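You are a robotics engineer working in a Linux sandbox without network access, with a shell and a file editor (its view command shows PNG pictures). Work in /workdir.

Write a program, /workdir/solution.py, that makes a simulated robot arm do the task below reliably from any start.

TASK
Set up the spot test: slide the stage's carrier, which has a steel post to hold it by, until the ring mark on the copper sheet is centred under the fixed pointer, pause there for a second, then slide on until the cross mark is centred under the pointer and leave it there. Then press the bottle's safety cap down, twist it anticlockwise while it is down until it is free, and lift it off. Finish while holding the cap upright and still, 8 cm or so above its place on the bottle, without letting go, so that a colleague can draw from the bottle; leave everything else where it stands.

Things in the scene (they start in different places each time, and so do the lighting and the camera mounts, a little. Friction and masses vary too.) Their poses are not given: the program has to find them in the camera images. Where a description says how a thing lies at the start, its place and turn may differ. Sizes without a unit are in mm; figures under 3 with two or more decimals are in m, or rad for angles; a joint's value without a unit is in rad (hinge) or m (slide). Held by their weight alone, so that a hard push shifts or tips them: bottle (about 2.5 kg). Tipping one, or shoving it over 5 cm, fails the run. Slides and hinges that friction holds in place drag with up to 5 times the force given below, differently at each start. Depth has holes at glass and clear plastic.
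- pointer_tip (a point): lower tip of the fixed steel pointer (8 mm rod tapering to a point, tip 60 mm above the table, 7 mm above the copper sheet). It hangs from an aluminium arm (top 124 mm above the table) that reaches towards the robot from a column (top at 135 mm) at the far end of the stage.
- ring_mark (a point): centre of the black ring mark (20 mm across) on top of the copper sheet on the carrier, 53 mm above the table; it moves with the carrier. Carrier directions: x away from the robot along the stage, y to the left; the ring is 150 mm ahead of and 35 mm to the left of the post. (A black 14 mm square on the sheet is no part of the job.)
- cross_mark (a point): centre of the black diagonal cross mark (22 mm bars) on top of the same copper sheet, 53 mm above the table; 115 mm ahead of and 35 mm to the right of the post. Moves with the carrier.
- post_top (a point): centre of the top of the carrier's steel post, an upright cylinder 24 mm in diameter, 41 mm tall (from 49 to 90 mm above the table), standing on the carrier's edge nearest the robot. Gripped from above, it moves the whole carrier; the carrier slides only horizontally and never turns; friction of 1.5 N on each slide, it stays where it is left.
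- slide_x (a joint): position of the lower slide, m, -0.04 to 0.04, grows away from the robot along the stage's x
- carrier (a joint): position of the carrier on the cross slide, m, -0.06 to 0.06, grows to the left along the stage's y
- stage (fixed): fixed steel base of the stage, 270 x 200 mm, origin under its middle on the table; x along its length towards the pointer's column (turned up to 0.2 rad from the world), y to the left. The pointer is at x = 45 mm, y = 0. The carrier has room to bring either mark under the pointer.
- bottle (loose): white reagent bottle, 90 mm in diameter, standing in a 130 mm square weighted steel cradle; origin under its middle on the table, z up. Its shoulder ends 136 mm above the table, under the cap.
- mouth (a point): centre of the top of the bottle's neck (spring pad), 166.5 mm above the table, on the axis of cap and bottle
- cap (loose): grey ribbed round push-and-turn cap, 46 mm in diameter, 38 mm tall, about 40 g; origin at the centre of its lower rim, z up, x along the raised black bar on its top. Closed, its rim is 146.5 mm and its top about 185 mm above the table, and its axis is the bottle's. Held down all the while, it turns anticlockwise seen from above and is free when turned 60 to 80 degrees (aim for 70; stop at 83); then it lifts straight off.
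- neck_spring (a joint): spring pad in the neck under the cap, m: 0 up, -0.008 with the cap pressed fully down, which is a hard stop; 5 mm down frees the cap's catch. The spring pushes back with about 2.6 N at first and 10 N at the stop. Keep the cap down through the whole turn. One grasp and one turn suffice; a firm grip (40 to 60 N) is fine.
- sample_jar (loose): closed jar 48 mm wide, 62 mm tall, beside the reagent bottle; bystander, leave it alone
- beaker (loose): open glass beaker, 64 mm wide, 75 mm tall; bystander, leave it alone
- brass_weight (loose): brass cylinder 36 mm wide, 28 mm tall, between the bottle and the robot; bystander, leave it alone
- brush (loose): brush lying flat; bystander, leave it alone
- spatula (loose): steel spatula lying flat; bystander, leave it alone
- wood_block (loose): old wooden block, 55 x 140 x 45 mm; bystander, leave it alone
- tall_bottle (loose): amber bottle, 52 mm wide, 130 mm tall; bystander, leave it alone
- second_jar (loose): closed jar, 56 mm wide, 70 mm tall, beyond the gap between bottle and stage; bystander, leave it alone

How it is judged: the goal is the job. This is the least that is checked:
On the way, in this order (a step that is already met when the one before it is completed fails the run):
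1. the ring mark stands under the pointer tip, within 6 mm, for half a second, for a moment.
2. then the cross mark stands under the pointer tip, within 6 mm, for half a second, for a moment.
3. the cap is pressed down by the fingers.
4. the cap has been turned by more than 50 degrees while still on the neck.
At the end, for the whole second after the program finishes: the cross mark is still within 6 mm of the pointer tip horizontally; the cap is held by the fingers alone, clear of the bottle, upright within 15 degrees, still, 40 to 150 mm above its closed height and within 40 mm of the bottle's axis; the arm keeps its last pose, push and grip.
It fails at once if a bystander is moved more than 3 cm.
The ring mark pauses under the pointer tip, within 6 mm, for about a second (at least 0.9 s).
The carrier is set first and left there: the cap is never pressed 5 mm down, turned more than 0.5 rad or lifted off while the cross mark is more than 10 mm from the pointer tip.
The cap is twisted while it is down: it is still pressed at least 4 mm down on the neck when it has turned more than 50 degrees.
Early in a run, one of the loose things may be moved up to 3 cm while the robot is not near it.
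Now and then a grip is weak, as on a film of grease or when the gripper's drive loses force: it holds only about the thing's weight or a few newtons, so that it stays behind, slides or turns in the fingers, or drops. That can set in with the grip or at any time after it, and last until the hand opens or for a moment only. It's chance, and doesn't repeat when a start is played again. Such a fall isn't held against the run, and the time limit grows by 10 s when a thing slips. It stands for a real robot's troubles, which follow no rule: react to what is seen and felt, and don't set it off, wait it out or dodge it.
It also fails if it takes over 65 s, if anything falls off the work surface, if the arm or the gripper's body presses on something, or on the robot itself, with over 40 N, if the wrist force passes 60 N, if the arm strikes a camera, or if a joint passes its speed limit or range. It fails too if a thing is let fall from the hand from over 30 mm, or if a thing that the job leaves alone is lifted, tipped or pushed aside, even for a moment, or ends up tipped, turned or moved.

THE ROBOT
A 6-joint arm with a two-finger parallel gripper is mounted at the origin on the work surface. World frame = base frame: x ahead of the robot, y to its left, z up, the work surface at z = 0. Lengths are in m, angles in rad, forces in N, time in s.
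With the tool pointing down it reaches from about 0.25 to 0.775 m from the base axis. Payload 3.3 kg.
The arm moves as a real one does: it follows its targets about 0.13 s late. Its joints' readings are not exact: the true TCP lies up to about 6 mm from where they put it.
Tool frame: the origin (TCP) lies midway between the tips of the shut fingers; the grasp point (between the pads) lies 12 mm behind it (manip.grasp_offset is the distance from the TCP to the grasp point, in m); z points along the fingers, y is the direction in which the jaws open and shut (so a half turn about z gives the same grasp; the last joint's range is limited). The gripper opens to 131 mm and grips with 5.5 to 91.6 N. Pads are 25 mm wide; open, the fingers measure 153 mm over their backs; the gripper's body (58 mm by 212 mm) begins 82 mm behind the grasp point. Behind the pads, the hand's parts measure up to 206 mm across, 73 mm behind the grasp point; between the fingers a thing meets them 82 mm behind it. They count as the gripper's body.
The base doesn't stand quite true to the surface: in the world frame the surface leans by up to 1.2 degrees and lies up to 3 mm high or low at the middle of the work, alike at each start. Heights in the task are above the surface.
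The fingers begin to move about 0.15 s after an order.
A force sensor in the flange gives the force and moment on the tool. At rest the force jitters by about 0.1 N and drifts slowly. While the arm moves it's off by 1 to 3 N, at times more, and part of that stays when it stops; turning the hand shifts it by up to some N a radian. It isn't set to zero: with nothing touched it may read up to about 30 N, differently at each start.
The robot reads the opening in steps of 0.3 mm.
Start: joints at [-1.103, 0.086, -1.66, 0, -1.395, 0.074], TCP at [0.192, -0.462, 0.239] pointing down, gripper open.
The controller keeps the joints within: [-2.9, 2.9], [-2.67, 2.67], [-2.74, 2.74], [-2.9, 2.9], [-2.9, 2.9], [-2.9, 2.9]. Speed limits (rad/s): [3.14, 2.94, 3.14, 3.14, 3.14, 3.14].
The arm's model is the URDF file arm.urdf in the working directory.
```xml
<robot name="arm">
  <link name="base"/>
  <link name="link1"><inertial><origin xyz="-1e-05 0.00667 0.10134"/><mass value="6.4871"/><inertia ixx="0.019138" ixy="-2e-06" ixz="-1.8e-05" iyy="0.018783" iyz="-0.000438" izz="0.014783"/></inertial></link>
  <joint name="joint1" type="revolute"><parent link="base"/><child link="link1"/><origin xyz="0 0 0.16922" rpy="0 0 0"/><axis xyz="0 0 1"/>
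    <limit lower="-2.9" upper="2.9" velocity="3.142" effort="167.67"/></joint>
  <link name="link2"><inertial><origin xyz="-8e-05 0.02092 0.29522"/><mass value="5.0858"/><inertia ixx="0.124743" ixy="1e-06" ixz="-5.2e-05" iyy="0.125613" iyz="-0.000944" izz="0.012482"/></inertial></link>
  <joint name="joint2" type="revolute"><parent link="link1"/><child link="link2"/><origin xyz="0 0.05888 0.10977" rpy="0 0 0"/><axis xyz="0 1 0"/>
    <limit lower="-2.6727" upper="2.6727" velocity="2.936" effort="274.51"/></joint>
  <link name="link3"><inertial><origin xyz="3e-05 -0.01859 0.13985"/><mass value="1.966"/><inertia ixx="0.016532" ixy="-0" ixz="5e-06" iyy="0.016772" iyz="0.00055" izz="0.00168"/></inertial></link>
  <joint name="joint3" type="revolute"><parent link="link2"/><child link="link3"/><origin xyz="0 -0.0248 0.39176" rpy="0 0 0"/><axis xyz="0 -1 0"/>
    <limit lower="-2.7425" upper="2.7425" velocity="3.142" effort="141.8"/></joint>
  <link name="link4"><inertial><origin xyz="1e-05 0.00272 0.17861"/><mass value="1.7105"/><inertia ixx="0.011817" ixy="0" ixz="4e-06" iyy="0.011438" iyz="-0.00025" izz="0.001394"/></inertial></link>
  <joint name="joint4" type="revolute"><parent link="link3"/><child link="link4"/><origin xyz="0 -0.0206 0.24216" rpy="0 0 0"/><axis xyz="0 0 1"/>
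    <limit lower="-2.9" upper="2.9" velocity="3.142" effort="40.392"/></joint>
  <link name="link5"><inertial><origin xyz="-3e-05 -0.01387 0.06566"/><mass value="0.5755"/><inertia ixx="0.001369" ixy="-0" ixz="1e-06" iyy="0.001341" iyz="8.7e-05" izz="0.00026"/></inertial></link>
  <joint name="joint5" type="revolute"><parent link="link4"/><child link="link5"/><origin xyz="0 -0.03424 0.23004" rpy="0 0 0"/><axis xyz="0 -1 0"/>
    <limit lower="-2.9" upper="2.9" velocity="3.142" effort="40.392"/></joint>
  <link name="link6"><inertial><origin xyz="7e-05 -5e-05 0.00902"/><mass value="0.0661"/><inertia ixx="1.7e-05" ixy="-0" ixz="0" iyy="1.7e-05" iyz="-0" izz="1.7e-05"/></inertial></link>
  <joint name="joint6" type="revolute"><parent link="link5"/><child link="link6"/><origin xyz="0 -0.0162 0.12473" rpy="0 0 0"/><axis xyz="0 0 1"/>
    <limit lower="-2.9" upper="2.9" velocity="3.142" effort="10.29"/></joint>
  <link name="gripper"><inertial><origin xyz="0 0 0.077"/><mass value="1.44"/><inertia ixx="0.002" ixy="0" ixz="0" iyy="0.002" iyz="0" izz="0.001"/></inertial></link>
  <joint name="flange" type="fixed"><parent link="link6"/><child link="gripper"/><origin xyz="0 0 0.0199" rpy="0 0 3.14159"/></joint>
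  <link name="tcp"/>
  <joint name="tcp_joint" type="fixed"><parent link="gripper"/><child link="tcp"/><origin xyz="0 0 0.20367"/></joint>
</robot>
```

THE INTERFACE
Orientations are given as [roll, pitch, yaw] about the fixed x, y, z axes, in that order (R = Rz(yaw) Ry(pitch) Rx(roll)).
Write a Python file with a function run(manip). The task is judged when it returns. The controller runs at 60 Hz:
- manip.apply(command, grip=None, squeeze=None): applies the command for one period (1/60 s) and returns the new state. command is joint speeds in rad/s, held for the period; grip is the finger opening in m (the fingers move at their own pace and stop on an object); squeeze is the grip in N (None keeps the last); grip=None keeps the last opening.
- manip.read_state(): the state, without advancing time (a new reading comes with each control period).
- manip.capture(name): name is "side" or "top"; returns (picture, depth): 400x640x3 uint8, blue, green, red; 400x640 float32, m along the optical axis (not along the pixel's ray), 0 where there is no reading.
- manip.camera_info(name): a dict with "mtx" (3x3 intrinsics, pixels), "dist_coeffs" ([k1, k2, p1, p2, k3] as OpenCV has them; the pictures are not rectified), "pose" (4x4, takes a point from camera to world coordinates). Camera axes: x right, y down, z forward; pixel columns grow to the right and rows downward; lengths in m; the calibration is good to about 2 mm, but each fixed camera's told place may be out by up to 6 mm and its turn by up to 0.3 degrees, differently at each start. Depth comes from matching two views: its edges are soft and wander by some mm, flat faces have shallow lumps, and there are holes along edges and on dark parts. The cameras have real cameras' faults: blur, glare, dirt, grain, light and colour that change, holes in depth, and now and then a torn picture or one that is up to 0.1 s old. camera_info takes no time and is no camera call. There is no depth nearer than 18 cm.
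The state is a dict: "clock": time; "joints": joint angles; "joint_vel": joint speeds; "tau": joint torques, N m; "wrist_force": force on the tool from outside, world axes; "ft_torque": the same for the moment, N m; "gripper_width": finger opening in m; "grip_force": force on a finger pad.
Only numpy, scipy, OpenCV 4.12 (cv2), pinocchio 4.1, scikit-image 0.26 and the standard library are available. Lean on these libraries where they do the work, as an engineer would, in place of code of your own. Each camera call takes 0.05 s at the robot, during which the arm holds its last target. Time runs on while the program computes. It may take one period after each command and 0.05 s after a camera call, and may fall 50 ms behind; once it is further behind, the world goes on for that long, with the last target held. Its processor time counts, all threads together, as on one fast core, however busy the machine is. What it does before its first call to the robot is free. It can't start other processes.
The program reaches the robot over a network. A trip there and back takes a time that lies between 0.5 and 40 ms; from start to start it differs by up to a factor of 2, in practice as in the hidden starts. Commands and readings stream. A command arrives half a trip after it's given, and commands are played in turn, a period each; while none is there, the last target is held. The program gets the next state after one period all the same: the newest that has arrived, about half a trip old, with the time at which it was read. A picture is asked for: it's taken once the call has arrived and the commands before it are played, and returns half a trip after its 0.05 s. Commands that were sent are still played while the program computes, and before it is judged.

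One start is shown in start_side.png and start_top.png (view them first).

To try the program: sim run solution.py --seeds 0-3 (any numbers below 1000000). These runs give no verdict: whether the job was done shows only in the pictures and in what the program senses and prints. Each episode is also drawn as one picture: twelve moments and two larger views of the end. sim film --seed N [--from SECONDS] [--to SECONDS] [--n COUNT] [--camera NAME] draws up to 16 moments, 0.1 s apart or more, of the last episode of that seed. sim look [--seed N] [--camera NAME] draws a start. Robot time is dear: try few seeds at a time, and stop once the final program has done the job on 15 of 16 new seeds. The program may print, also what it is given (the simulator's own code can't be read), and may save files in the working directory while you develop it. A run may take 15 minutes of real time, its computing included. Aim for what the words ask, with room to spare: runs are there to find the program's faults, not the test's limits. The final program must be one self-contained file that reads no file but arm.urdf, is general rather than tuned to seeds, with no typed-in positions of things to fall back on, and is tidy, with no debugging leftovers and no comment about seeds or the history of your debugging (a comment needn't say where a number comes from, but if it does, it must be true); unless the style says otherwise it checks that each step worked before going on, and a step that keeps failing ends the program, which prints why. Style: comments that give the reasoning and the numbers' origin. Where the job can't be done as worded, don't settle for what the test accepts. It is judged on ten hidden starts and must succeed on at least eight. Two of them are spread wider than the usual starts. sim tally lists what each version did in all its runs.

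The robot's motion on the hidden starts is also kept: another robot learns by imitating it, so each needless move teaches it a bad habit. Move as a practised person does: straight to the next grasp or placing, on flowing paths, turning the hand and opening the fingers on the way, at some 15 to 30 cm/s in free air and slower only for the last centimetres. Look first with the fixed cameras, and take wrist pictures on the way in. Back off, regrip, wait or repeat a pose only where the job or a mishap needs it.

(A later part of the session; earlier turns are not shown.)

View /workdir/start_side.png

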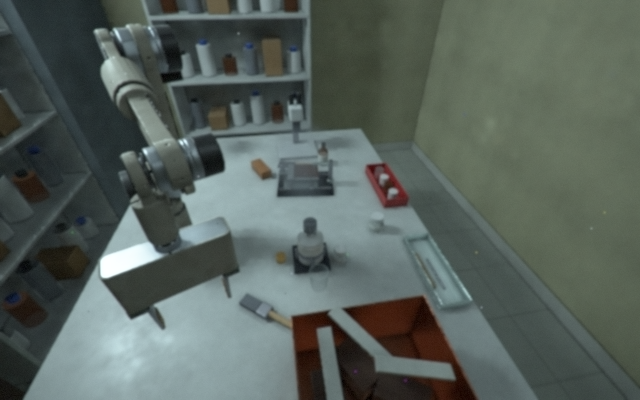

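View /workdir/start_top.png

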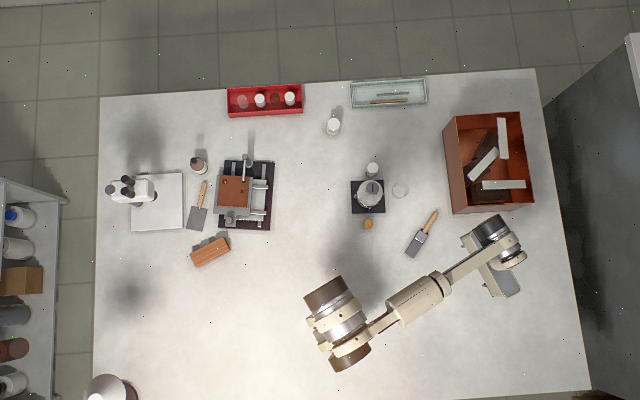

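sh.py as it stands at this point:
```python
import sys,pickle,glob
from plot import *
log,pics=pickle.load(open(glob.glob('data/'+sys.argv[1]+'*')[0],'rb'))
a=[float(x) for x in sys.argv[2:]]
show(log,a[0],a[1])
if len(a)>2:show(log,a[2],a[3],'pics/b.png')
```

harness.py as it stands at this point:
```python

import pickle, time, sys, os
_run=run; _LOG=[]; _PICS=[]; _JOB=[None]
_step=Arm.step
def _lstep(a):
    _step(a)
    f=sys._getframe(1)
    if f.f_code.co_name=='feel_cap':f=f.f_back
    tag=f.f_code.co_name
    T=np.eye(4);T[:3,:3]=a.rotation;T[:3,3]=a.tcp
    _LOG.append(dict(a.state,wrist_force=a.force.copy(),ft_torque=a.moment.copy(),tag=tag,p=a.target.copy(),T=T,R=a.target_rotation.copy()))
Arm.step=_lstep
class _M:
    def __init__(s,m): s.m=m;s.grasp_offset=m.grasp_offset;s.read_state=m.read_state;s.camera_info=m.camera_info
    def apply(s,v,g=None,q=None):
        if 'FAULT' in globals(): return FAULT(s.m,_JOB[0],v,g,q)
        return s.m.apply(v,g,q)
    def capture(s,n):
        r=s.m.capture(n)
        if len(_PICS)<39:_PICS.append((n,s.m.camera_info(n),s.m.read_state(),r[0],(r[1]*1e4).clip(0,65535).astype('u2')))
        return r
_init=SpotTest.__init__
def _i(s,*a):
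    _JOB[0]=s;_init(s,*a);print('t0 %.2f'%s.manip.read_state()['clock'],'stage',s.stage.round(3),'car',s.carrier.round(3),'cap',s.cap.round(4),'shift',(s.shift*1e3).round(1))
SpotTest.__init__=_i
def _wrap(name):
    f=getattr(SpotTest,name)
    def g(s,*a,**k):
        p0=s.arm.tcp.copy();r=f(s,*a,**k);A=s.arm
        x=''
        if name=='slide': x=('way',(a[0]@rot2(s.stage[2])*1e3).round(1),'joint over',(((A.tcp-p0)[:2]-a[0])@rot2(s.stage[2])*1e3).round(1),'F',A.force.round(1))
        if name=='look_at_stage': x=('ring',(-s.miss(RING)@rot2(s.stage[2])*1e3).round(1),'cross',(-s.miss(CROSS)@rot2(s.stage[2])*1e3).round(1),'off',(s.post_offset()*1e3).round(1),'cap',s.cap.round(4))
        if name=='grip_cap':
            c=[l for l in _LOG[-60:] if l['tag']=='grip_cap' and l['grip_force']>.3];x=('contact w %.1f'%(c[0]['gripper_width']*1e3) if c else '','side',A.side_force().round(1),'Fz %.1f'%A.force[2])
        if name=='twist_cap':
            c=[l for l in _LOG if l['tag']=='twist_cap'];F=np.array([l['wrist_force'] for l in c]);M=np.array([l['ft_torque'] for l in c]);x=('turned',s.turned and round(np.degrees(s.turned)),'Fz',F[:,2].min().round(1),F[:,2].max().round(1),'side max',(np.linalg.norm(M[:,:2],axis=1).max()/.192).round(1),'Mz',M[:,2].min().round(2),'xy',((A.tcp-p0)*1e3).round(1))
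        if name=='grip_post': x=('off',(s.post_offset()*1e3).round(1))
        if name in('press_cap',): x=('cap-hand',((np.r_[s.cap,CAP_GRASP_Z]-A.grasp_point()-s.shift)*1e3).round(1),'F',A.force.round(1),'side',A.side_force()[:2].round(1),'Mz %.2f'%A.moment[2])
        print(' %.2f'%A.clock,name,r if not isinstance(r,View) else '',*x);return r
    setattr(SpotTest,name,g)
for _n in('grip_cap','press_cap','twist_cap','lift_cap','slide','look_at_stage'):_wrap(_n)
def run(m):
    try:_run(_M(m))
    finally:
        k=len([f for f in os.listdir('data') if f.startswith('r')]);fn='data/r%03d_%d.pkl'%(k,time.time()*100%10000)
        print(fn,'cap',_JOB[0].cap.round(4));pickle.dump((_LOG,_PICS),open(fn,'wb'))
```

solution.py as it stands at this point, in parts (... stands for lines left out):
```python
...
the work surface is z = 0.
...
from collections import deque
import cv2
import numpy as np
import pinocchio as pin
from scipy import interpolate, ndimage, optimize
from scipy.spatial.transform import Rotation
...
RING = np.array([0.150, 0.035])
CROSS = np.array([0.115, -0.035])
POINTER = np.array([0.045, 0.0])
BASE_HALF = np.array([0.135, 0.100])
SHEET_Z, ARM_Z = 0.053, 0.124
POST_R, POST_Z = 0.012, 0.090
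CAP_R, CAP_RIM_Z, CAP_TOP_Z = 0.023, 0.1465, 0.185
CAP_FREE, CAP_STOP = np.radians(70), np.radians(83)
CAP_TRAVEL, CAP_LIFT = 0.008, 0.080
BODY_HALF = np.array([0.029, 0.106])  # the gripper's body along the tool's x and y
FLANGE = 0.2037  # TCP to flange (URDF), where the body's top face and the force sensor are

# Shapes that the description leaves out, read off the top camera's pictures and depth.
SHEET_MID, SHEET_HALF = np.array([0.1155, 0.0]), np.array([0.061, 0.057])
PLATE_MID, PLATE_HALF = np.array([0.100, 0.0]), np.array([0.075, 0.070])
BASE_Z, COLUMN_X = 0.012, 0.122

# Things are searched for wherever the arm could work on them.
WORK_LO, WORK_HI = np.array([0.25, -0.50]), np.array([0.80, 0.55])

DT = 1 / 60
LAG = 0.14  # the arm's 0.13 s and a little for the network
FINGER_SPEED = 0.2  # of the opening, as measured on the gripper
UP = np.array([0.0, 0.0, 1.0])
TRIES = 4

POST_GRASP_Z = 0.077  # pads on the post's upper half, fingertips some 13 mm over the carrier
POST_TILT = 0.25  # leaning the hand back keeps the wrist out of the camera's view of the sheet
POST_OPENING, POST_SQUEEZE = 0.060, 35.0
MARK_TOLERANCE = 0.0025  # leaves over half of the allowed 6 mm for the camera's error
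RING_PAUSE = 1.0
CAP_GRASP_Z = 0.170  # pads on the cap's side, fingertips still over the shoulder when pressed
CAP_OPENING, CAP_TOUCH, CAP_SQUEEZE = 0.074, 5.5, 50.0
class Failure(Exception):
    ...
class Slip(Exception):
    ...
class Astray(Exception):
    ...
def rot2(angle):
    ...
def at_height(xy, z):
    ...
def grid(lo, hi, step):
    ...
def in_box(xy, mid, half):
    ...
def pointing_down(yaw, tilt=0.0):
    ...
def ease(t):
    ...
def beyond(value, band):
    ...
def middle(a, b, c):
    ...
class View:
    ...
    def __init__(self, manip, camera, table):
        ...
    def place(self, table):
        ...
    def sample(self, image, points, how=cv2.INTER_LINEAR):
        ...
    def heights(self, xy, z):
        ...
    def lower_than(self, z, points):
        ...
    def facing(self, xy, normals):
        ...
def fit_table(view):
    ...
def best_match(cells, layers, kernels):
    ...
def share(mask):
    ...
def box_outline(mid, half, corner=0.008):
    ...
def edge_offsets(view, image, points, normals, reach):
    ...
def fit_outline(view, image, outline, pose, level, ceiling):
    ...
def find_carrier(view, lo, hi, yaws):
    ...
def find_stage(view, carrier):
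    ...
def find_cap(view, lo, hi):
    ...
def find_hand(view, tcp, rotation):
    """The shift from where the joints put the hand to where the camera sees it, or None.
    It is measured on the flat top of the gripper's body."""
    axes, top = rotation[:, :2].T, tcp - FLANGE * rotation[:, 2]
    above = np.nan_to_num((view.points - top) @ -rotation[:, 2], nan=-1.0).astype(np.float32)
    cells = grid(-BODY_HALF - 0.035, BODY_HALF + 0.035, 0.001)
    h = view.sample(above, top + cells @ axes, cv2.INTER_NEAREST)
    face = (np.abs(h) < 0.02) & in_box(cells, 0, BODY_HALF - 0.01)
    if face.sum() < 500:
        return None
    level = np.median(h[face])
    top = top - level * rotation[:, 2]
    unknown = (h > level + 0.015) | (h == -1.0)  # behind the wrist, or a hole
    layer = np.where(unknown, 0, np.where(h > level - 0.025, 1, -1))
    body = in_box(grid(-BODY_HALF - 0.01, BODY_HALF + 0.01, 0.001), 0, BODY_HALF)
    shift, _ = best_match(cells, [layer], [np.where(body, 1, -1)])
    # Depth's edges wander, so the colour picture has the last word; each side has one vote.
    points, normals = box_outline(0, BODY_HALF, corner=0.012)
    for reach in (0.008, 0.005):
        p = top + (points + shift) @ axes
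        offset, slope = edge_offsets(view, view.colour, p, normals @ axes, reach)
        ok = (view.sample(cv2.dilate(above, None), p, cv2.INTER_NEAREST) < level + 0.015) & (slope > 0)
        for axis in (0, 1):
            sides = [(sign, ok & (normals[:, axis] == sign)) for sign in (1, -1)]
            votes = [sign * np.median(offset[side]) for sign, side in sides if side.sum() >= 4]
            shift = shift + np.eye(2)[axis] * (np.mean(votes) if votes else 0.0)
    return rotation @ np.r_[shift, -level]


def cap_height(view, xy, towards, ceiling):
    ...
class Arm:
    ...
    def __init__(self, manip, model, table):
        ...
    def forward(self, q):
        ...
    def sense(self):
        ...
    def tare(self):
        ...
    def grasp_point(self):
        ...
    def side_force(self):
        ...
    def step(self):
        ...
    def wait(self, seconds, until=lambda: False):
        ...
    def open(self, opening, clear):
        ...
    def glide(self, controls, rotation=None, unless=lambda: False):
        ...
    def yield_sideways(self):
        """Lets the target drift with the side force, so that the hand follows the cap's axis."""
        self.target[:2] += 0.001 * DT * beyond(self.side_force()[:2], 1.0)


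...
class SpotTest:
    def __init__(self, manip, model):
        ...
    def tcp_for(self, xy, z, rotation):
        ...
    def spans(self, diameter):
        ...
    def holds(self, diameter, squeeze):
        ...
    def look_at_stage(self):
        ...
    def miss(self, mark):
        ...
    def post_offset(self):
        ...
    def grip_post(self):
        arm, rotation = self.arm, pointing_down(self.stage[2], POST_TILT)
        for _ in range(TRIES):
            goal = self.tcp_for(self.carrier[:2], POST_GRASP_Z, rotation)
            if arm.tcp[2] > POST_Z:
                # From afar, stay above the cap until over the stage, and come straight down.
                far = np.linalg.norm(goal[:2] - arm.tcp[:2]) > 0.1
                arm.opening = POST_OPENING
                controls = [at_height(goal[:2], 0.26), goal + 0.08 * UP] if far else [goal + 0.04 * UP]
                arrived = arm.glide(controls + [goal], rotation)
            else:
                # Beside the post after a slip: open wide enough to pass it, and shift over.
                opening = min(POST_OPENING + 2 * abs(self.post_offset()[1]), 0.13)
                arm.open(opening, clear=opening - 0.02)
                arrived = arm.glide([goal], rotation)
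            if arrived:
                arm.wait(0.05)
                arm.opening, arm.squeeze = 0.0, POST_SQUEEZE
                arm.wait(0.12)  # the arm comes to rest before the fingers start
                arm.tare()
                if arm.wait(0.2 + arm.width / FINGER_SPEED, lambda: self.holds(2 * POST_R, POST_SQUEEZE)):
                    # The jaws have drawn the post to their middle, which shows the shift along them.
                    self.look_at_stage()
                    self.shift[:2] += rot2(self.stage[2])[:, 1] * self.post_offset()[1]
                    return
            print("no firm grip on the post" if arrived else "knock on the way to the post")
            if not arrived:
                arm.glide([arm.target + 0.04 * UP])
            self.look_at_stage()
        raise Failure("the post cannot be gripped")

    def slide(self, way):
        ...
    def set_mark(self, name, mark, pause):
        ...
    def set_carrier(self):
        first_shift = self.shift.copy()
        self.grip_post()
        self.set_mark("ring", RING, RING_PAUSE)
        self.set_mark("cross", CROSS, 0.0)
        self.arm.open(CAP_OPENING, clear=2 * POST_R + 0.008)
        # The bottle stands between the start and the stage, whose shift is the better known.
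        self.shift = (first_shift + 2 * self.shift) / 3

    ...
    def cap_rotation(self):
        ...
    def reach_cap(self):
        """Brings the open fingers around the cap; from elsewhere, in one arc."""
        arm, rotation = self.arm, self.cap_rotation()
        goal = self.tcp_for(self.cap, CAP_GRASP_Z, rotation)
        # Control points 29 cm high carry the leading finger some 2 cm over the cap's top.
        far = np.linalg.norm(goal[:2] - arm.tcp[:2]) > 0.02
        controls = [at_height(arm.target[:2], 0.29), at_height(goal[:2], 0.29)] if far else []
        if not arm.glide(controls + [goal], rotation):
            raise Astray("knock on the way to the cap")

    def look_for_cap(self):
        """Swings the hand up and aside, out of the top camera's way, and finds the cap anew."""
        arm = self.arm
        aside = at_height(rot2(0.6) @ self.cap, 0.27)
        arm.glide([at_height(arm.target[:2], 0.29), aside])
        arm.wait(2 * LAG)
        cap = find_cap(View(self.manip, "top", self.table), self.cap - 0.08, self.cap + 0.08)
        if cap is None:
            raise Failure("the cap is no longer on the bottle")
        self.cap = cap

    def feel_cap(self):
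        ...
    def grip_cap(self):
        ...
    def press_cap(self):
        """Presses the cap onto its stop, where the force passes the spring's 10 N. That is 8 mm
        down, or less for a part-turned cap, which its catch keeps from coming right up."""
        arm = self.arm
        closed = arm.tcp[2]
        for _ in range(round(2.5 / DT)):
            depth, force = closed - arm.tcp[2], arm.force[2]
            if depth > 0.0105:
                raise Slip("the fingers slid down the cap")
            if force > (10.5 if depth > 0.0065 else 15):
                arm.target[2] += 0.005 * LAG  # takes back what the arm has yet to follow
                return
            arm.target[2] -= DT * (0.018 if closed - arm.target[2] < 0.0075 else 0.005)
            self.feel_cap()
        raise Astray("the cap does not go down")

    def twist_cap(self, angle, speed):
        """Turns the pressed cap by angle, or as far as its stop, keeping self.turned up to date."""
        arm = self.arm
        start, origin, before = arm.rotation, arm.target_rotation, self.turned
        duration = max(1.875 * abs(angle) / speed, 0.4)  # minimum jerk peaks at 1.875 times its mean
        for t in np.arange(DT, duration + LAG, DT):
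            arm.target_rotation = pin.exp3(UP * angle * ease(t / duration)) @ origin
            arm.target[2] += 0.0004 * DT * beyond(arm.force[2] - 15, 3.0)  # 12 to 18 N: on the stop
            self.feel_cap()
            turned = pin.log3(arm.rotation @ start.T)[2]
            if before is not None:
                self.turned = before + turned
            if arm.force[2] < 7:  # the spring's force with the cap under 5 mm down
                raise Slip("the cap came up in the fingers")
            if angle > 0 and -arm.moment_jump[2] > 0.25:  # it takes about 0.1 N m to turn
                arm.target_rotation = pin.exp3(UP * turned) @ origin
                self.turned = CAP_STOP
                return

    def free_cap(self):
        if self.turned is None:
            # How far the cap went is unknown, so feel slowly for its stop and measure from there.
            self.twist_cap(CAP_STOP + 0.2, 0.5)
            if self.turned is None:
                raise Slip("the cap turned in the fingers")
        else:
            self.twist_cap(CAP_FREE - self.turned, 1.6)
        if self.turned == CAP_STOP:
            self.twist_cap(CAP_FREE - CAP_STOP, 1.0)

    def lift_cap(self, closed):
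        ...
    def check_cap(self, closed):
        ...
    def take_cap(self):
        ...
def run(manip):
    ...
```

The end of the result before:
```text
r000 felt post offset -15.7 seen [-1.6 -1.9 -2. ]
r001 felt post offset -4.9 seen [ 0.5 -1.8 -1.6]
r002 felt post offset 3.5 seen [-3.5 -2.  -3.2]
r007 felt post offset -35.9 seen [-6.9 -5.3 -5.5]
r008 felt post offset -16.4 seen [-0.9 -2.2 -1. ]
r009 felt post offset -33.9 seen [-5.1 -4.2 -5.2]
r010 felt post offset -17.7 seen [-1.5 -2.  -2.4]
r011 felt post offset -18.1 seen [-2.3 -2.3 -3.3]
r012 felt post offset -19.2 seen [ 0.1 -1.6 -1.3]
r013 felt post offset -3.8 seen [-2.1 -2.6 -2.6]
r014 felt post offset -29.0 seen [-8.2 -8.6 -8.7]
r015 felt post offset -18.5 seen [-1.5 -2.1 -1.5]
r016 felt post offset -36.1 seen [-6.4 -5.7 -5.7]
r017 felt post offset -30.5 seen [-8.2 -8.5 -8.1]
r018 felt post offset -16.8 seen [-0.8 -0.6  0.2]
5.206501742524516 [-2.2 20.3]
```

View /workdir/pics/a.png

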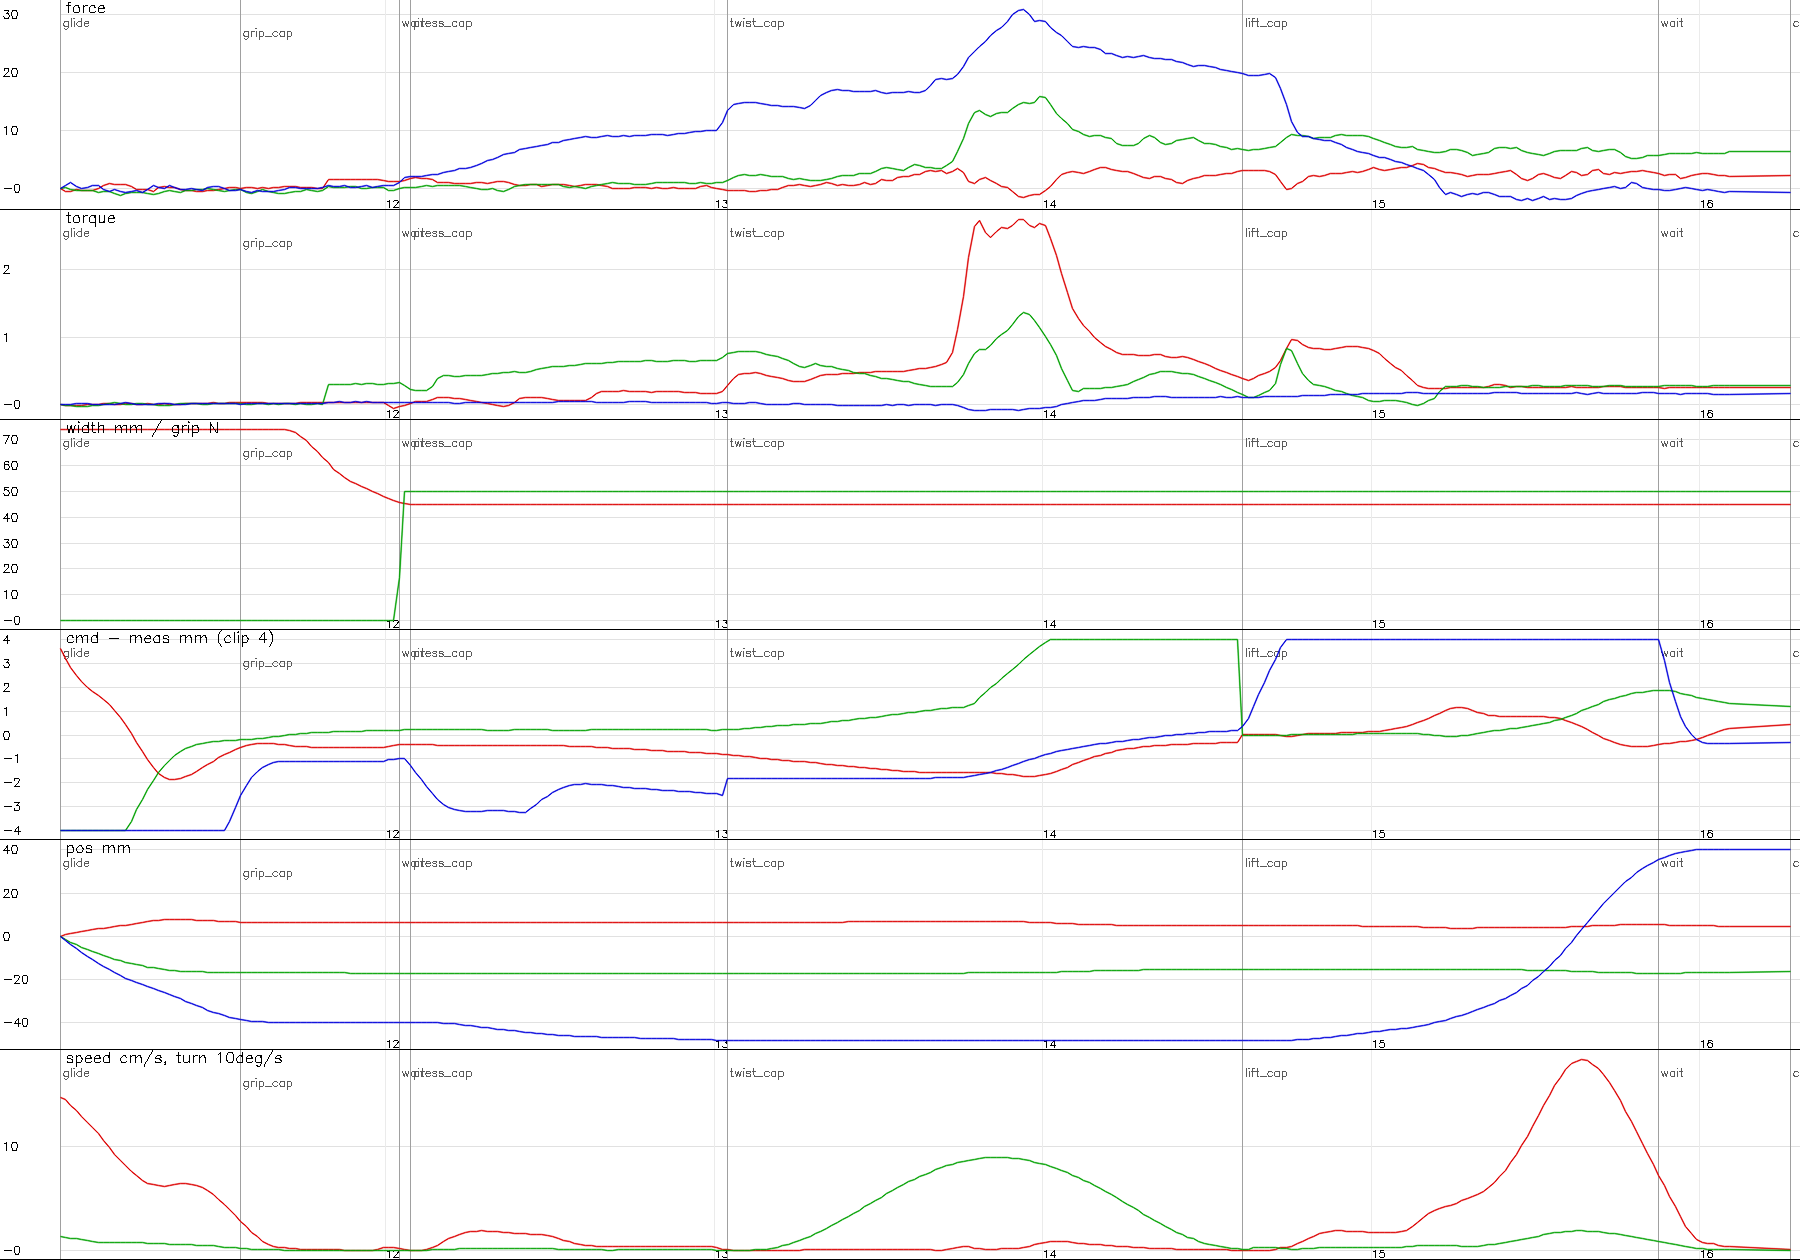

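```bash
cd /workdir; cat > t9.py <<'E'
import numpy as np,solution as S
from scipy import interpolate
def bez(*c): return interpolate.BPoly(np.array(c)[:,None],[0,1])(np.linspace(0,1,600))
for H0,H,h in((.26,.29,.04),(.29,.29,.06),(.30,.28,.07),(.30,.30,.06)):
  rng=np.random.default_rng(0);w1=[];w2=[]
  for i in range(1500):
    st=rng.uniform((.45,.03),(.68,.36));yaw=rng.uniform(-.7,.7);cap=rng.uniform((.38,-.33),(.69,-.05))
    if np.linalg.norm(st-cap)<.24:continue
    R=S.rot2(yaw);post=st+R@rng.uniform((-.13,-.02),(-.05,.06));g=np.r_[post,.066]
    p=bez([.19,-.46,.238],[*post,H0],g+[0,0,.08],g);k=np.linalg.norm(p[:,:2]-cap,axis=1)<.075
    if k.any():w1.append(p[k,2].min()-.187)
    a=np.r_[st+R@(-.07,.035),.066];p=bez(a,[*a[:2],H],[*cap,H],[*cap,.1585+h],[*cap,.1585]);d=np.linalg.norm(p[:,:2]-cap,axis=1);k=(d>.011)&(d<.075)
    near=np.min([np.linalg.norm(p[:,:2]-(st+R@(x,0)),axis=1) for x in(.034,.08,.122)],0)<.065
    w2.append((p[k,2].min()-.187,p[near,2].min()-.135 if near.any() else 1,-p[:,2].max()))
  print(H0,H,h,np.min(w1)*1e3,np.min(w2,0)*1e3)
E
python3 t9.py
python3 - <<'E'
s=open('solution.py').read()
def rep(a,b):
    global s
    assert s.count(a)==1,a
    s=s.replace(a,b)
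rep('''        # Control points 29 cm high carry the leading finger some 2 cm over the cap's top.
        far = np.linalg.norm(goal[:2] - arm.tcp[:2]) > 0.02
        controls = [at_height(arm.target[:2], 0.29), at_height(goal[:2], 0.29)] if far else []
''','''        # The second point over the cap makes the descent upright before the fingers reach its top.
        far = np.linalg.norm(goal[:2] - arm.tcp[:2]) > 0.012
        controls = [at_height(arm.target[:2], ARC_Z), at_height(goal[:2], ARC_Z), goal + 0.06 * UP] if far else []
''')
rep("at_height(goal[:2], 0.26)","at_height(goal[:2], ARC_Z)")
rep("at_height(arm.target[:2], 0.29), aside","at_height(arm.target[:2], ARC_Z), aside")
rep("POST_GRASP_Z = ","ARC_Z = 0.29  # control points this high carry the fingertips well over the cap and the pointer\nPOST_GRASP_Z = ")
rep("FLANGE = 0.2037  # TCP to flange (URDF), where the body's top face and the force sensor are\n","FLANGE = 0.2037  # TCP to the flange and its force sensor (URDF)\n")
rep("BASE_Z, COLUMN_X = 0.012, 0.122\n","BASE_Z, COLUMN_X = 0.012, 0.122\nBODY_TOP = 0.207  # TCP to the flat top of the gripper's body\n")
rep("tcp - FLANGE * rotation[:, 2]\n    above","tcp - BODY_TOP * rotation[:, 2]\n    above")
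rep('''        first_shift = self.shift.copy()
''','''        first_shift = self.shift.copy()
        self.shift[0] += 0.003  # on average the camera sees the hand this much further out at the stage
''')
rep("0.001 * DT * beyond(self.side_force()[:2], 1.0)","0.0015 * DT * beyond(self.side_force()[:2], 1.5)")
rep("(10.5 if depth > 0.0065 else 15)","(12 if depth > 0.0065 else 15)")
rep("closed - arm.target[2] < 0.0075","closed - arm.target[2] < CAP_TRAVEL")
rep("if arm.force[2] < 7:  # the spring's force with the cap under 5 mm down","if arm.force[2] < 6.3:  # the spring's force with the cap only 4 mm down")
rep("self.twist_cap(CAP_FREE - self.turned, 1.6)","self.twist_cap(CAP_FREE - self.turned, 1.4)")
open('solution.py','w').write(s)
h=open('harness.py').read()
h=h.replace("def run(m):\n    try:_run(_M(m))\n","""def _side(m):
    v=View(m,'side',np.eye(4));return v
def run(m):
    a=_side(m)
    try:
        _run(_M(m));b=_side(m);j=_JOB[0]
        c=(np.r_[j.cap,.04]-a.pose[:3,3])@a.pose[:3,:3]@a.mtx.T;u,v=(c[:2]/c[2]).astype(int)
        W=np.eye(2,3,dtype='f4');A,B=[x.grey[v-22:v+24,u-26:u+26] for x in(a,b)]
        cv2.findTransformECC(A,B,W,cv2.MOTION_EUCLIDEAN);print('bottle moved mm',((W@[26,22,1]-[26,22])*c[2]/a.mtx[0,0]*1e3*[1,1.5]).round(1))
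""")
open('harness.py','w').write(h)
E
mk(){ (cat solution.py harness.py faults.py; echo "PLAN=$2"; echo "$3") > $1; }
mk f1.py "[]" "
_tw=SpotTest.twist_cap;_n=[0]
def _t(s,a,v):
    _n[0]+=1
    if _n[0]==1: _tw(s,a*.55,v);s.turned=CAP_FREE
    else:_tw(s,a,v)
SpotTest.twist_cap=_t"
mk f2.py "[('grip_post',4.0,.0245),('press_cap',0,.0465),('lift_cap',.1,.0465)]" "
_sc=SpotTest.set_carrier
def _s(s): _sc(s);s.cap=s.cap+[.012,.022]
SpotTest.set_carrier=_s"
sim run f1.py --seeds 15 | grep -v look_at; sim run f2.py --seeds 16| grep -v look_at
```

```text
0.26 0.29 0.04 10.744107948770676 [   3.09109808   16.17271039 -245.82749973]
0.29 0.29 0.06 22.73956784160361 [  10.71654993   16.27646418 -250.1990537 ]
0.3 0.28 0.07 26.7380544725479 [  13.28183831   12.55735988 -246.16966627]
0.3 0.3 0.06 26.7380544725479 [  11.96398748   20.04744537 -256.69257227]
seed 15: ran (23.12 s, 0.22 s of it while the program computed)
  peaks (forces smoothed over 0.04 s; joint_speed as a share of its limit): {'wrist_N': 20.5, 'joint_speed': 0.62}
  printed:
    t0 0.55 stage [ 0.545  0.17  -0.329] car [ 0.463  0.189 -0.327] cap [ 0.5646 -0.1157] shift [-3.6 12.  -0.2]
     5.94 slide True way [-20.7 -20.6] joint over [0.5 0.6] F [5.1 0.4 6.8]
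    ring mark 0.5 mm from the pointer
     8.35 slide True way [34.9 69.5] joint over [-0.4 -0.6] F [-4.9 -0.5  5.1]
    cross mark 0.9 mm from the pointer
     11.94 grip_cap None contact w 51.9 side [-0.   4.8  0. ] Fz 4.4
     12.62 press_cap None cap-hand [-0.1 -0.3  6. ] F [-1.4  1.3 12.6] side [-1.2  1.6] Mz 0.00
     13.66 twist_cap None turned 38 Fz 10.8 14.4 side max 2.8 Mz -0.06 xy [ 0.5  0.2 -0. ]
    the cap is still caught; taking a new grip
     15.29 grip_cap None contact w 48.2 side [ 0.7 -1.3 -0. ] Fz -7.9
     16.01 press_cap None cap-hand [-1.5  0.1  5.5] F [-3.9  3.3 18.2] side [-3.4  4. ] Mz 0.04
     19.36 twist_cap None turned 83 Fz 10.5 20.1 side max 8.3 Mz -0.27 xy [-0.6  0.7 -0. ]
     19.91 twist_cap None turned 70 Fz 10.5 20.1 side max 8.3 Mz -0.31 xy [-0.1  0.   0. ]
     21.46 lift_cap None
    cap held 79 mm above its place
    bottle moved mm [-0.2  1. ]
    data/r019_4606.pkl cap [ 0.5647 -0.1157]
seed 15 drawn, picture: /workdir/pics/film_57_15.png
1 run
seed 16: ran (30.18 s, 0.27 s of it while the program computed)
  peaks (forces smoothed over 0.04 s; joint_speed as a share of its limit): {'wrist_N': 26.36, 'joint_speed': 0.44}
  printed:
    t0 0.55 stage [0.573 0.138 0.019] car [0.493 0.118 0.013] cap [ 0.6651 -0.1194] shift [-5.9 -4.2  4.3]
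      FAULT on grip_post 4.35
    no firm grip on the post
     6.78 slide True way [-23.5 -12.3] joint over [-1.3 -0.4] F [ 2.1  6.4 -5. ]
    ring mark 1.1 mm from the pointer
     9.16 slide True way [36.  70.2] joint over [-0.6 -0.6] F [-2.  -6.4  1.8]
    cross mark 0.5 mm from the pointer
    knock on the way to the cap; taking a new grip
     18.03 grip_cap None contact w 51.0 side [-0.6  5.5  0. ] Fz 4.5
      FAULT on press_cap 18.05
    the fingers slid down the cap; taking a new grip
     20.43 grip_cap None  side [-0.1  1.6  0. ] Fz 0.1
     22.10 press_cap None cap-hand [-0.5 -0.1  7.8] F [-2.2  1.  12.6] side [-2.3  1.2] Mz -0.01
     23.87 twist_cap None turned 70 Fz 14.5 26.8 side max 9.3 Mz -0.07 xy [-0.1  2.  -0. ]
      FAULT on lift_cap 23.98
     24.93 lift_cap None
    the cap slid in the fingers; taking a new grip
     27.23 grip_cap None contact w 46.4 side [-6.2  2.4 -0. ] Fz 3.6
     28.45 lift_cap None
    cap held 79 mm above its place
    bottle moved mm [0.2 0.4]
    data/r020_8493.pkl cap [ 0.665  -0.1202]
seed 16 drawn, picture: /workdir/pics/film_58_16.png
1 run
```

```bash
cd /workdir; python3 sh.py r020 12 28.5; cp pics/a.png pics/c.png; python3 sh.py r019 12.5 22
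```

View /workdir/pics/a.png

View /workdir/pics/c.png

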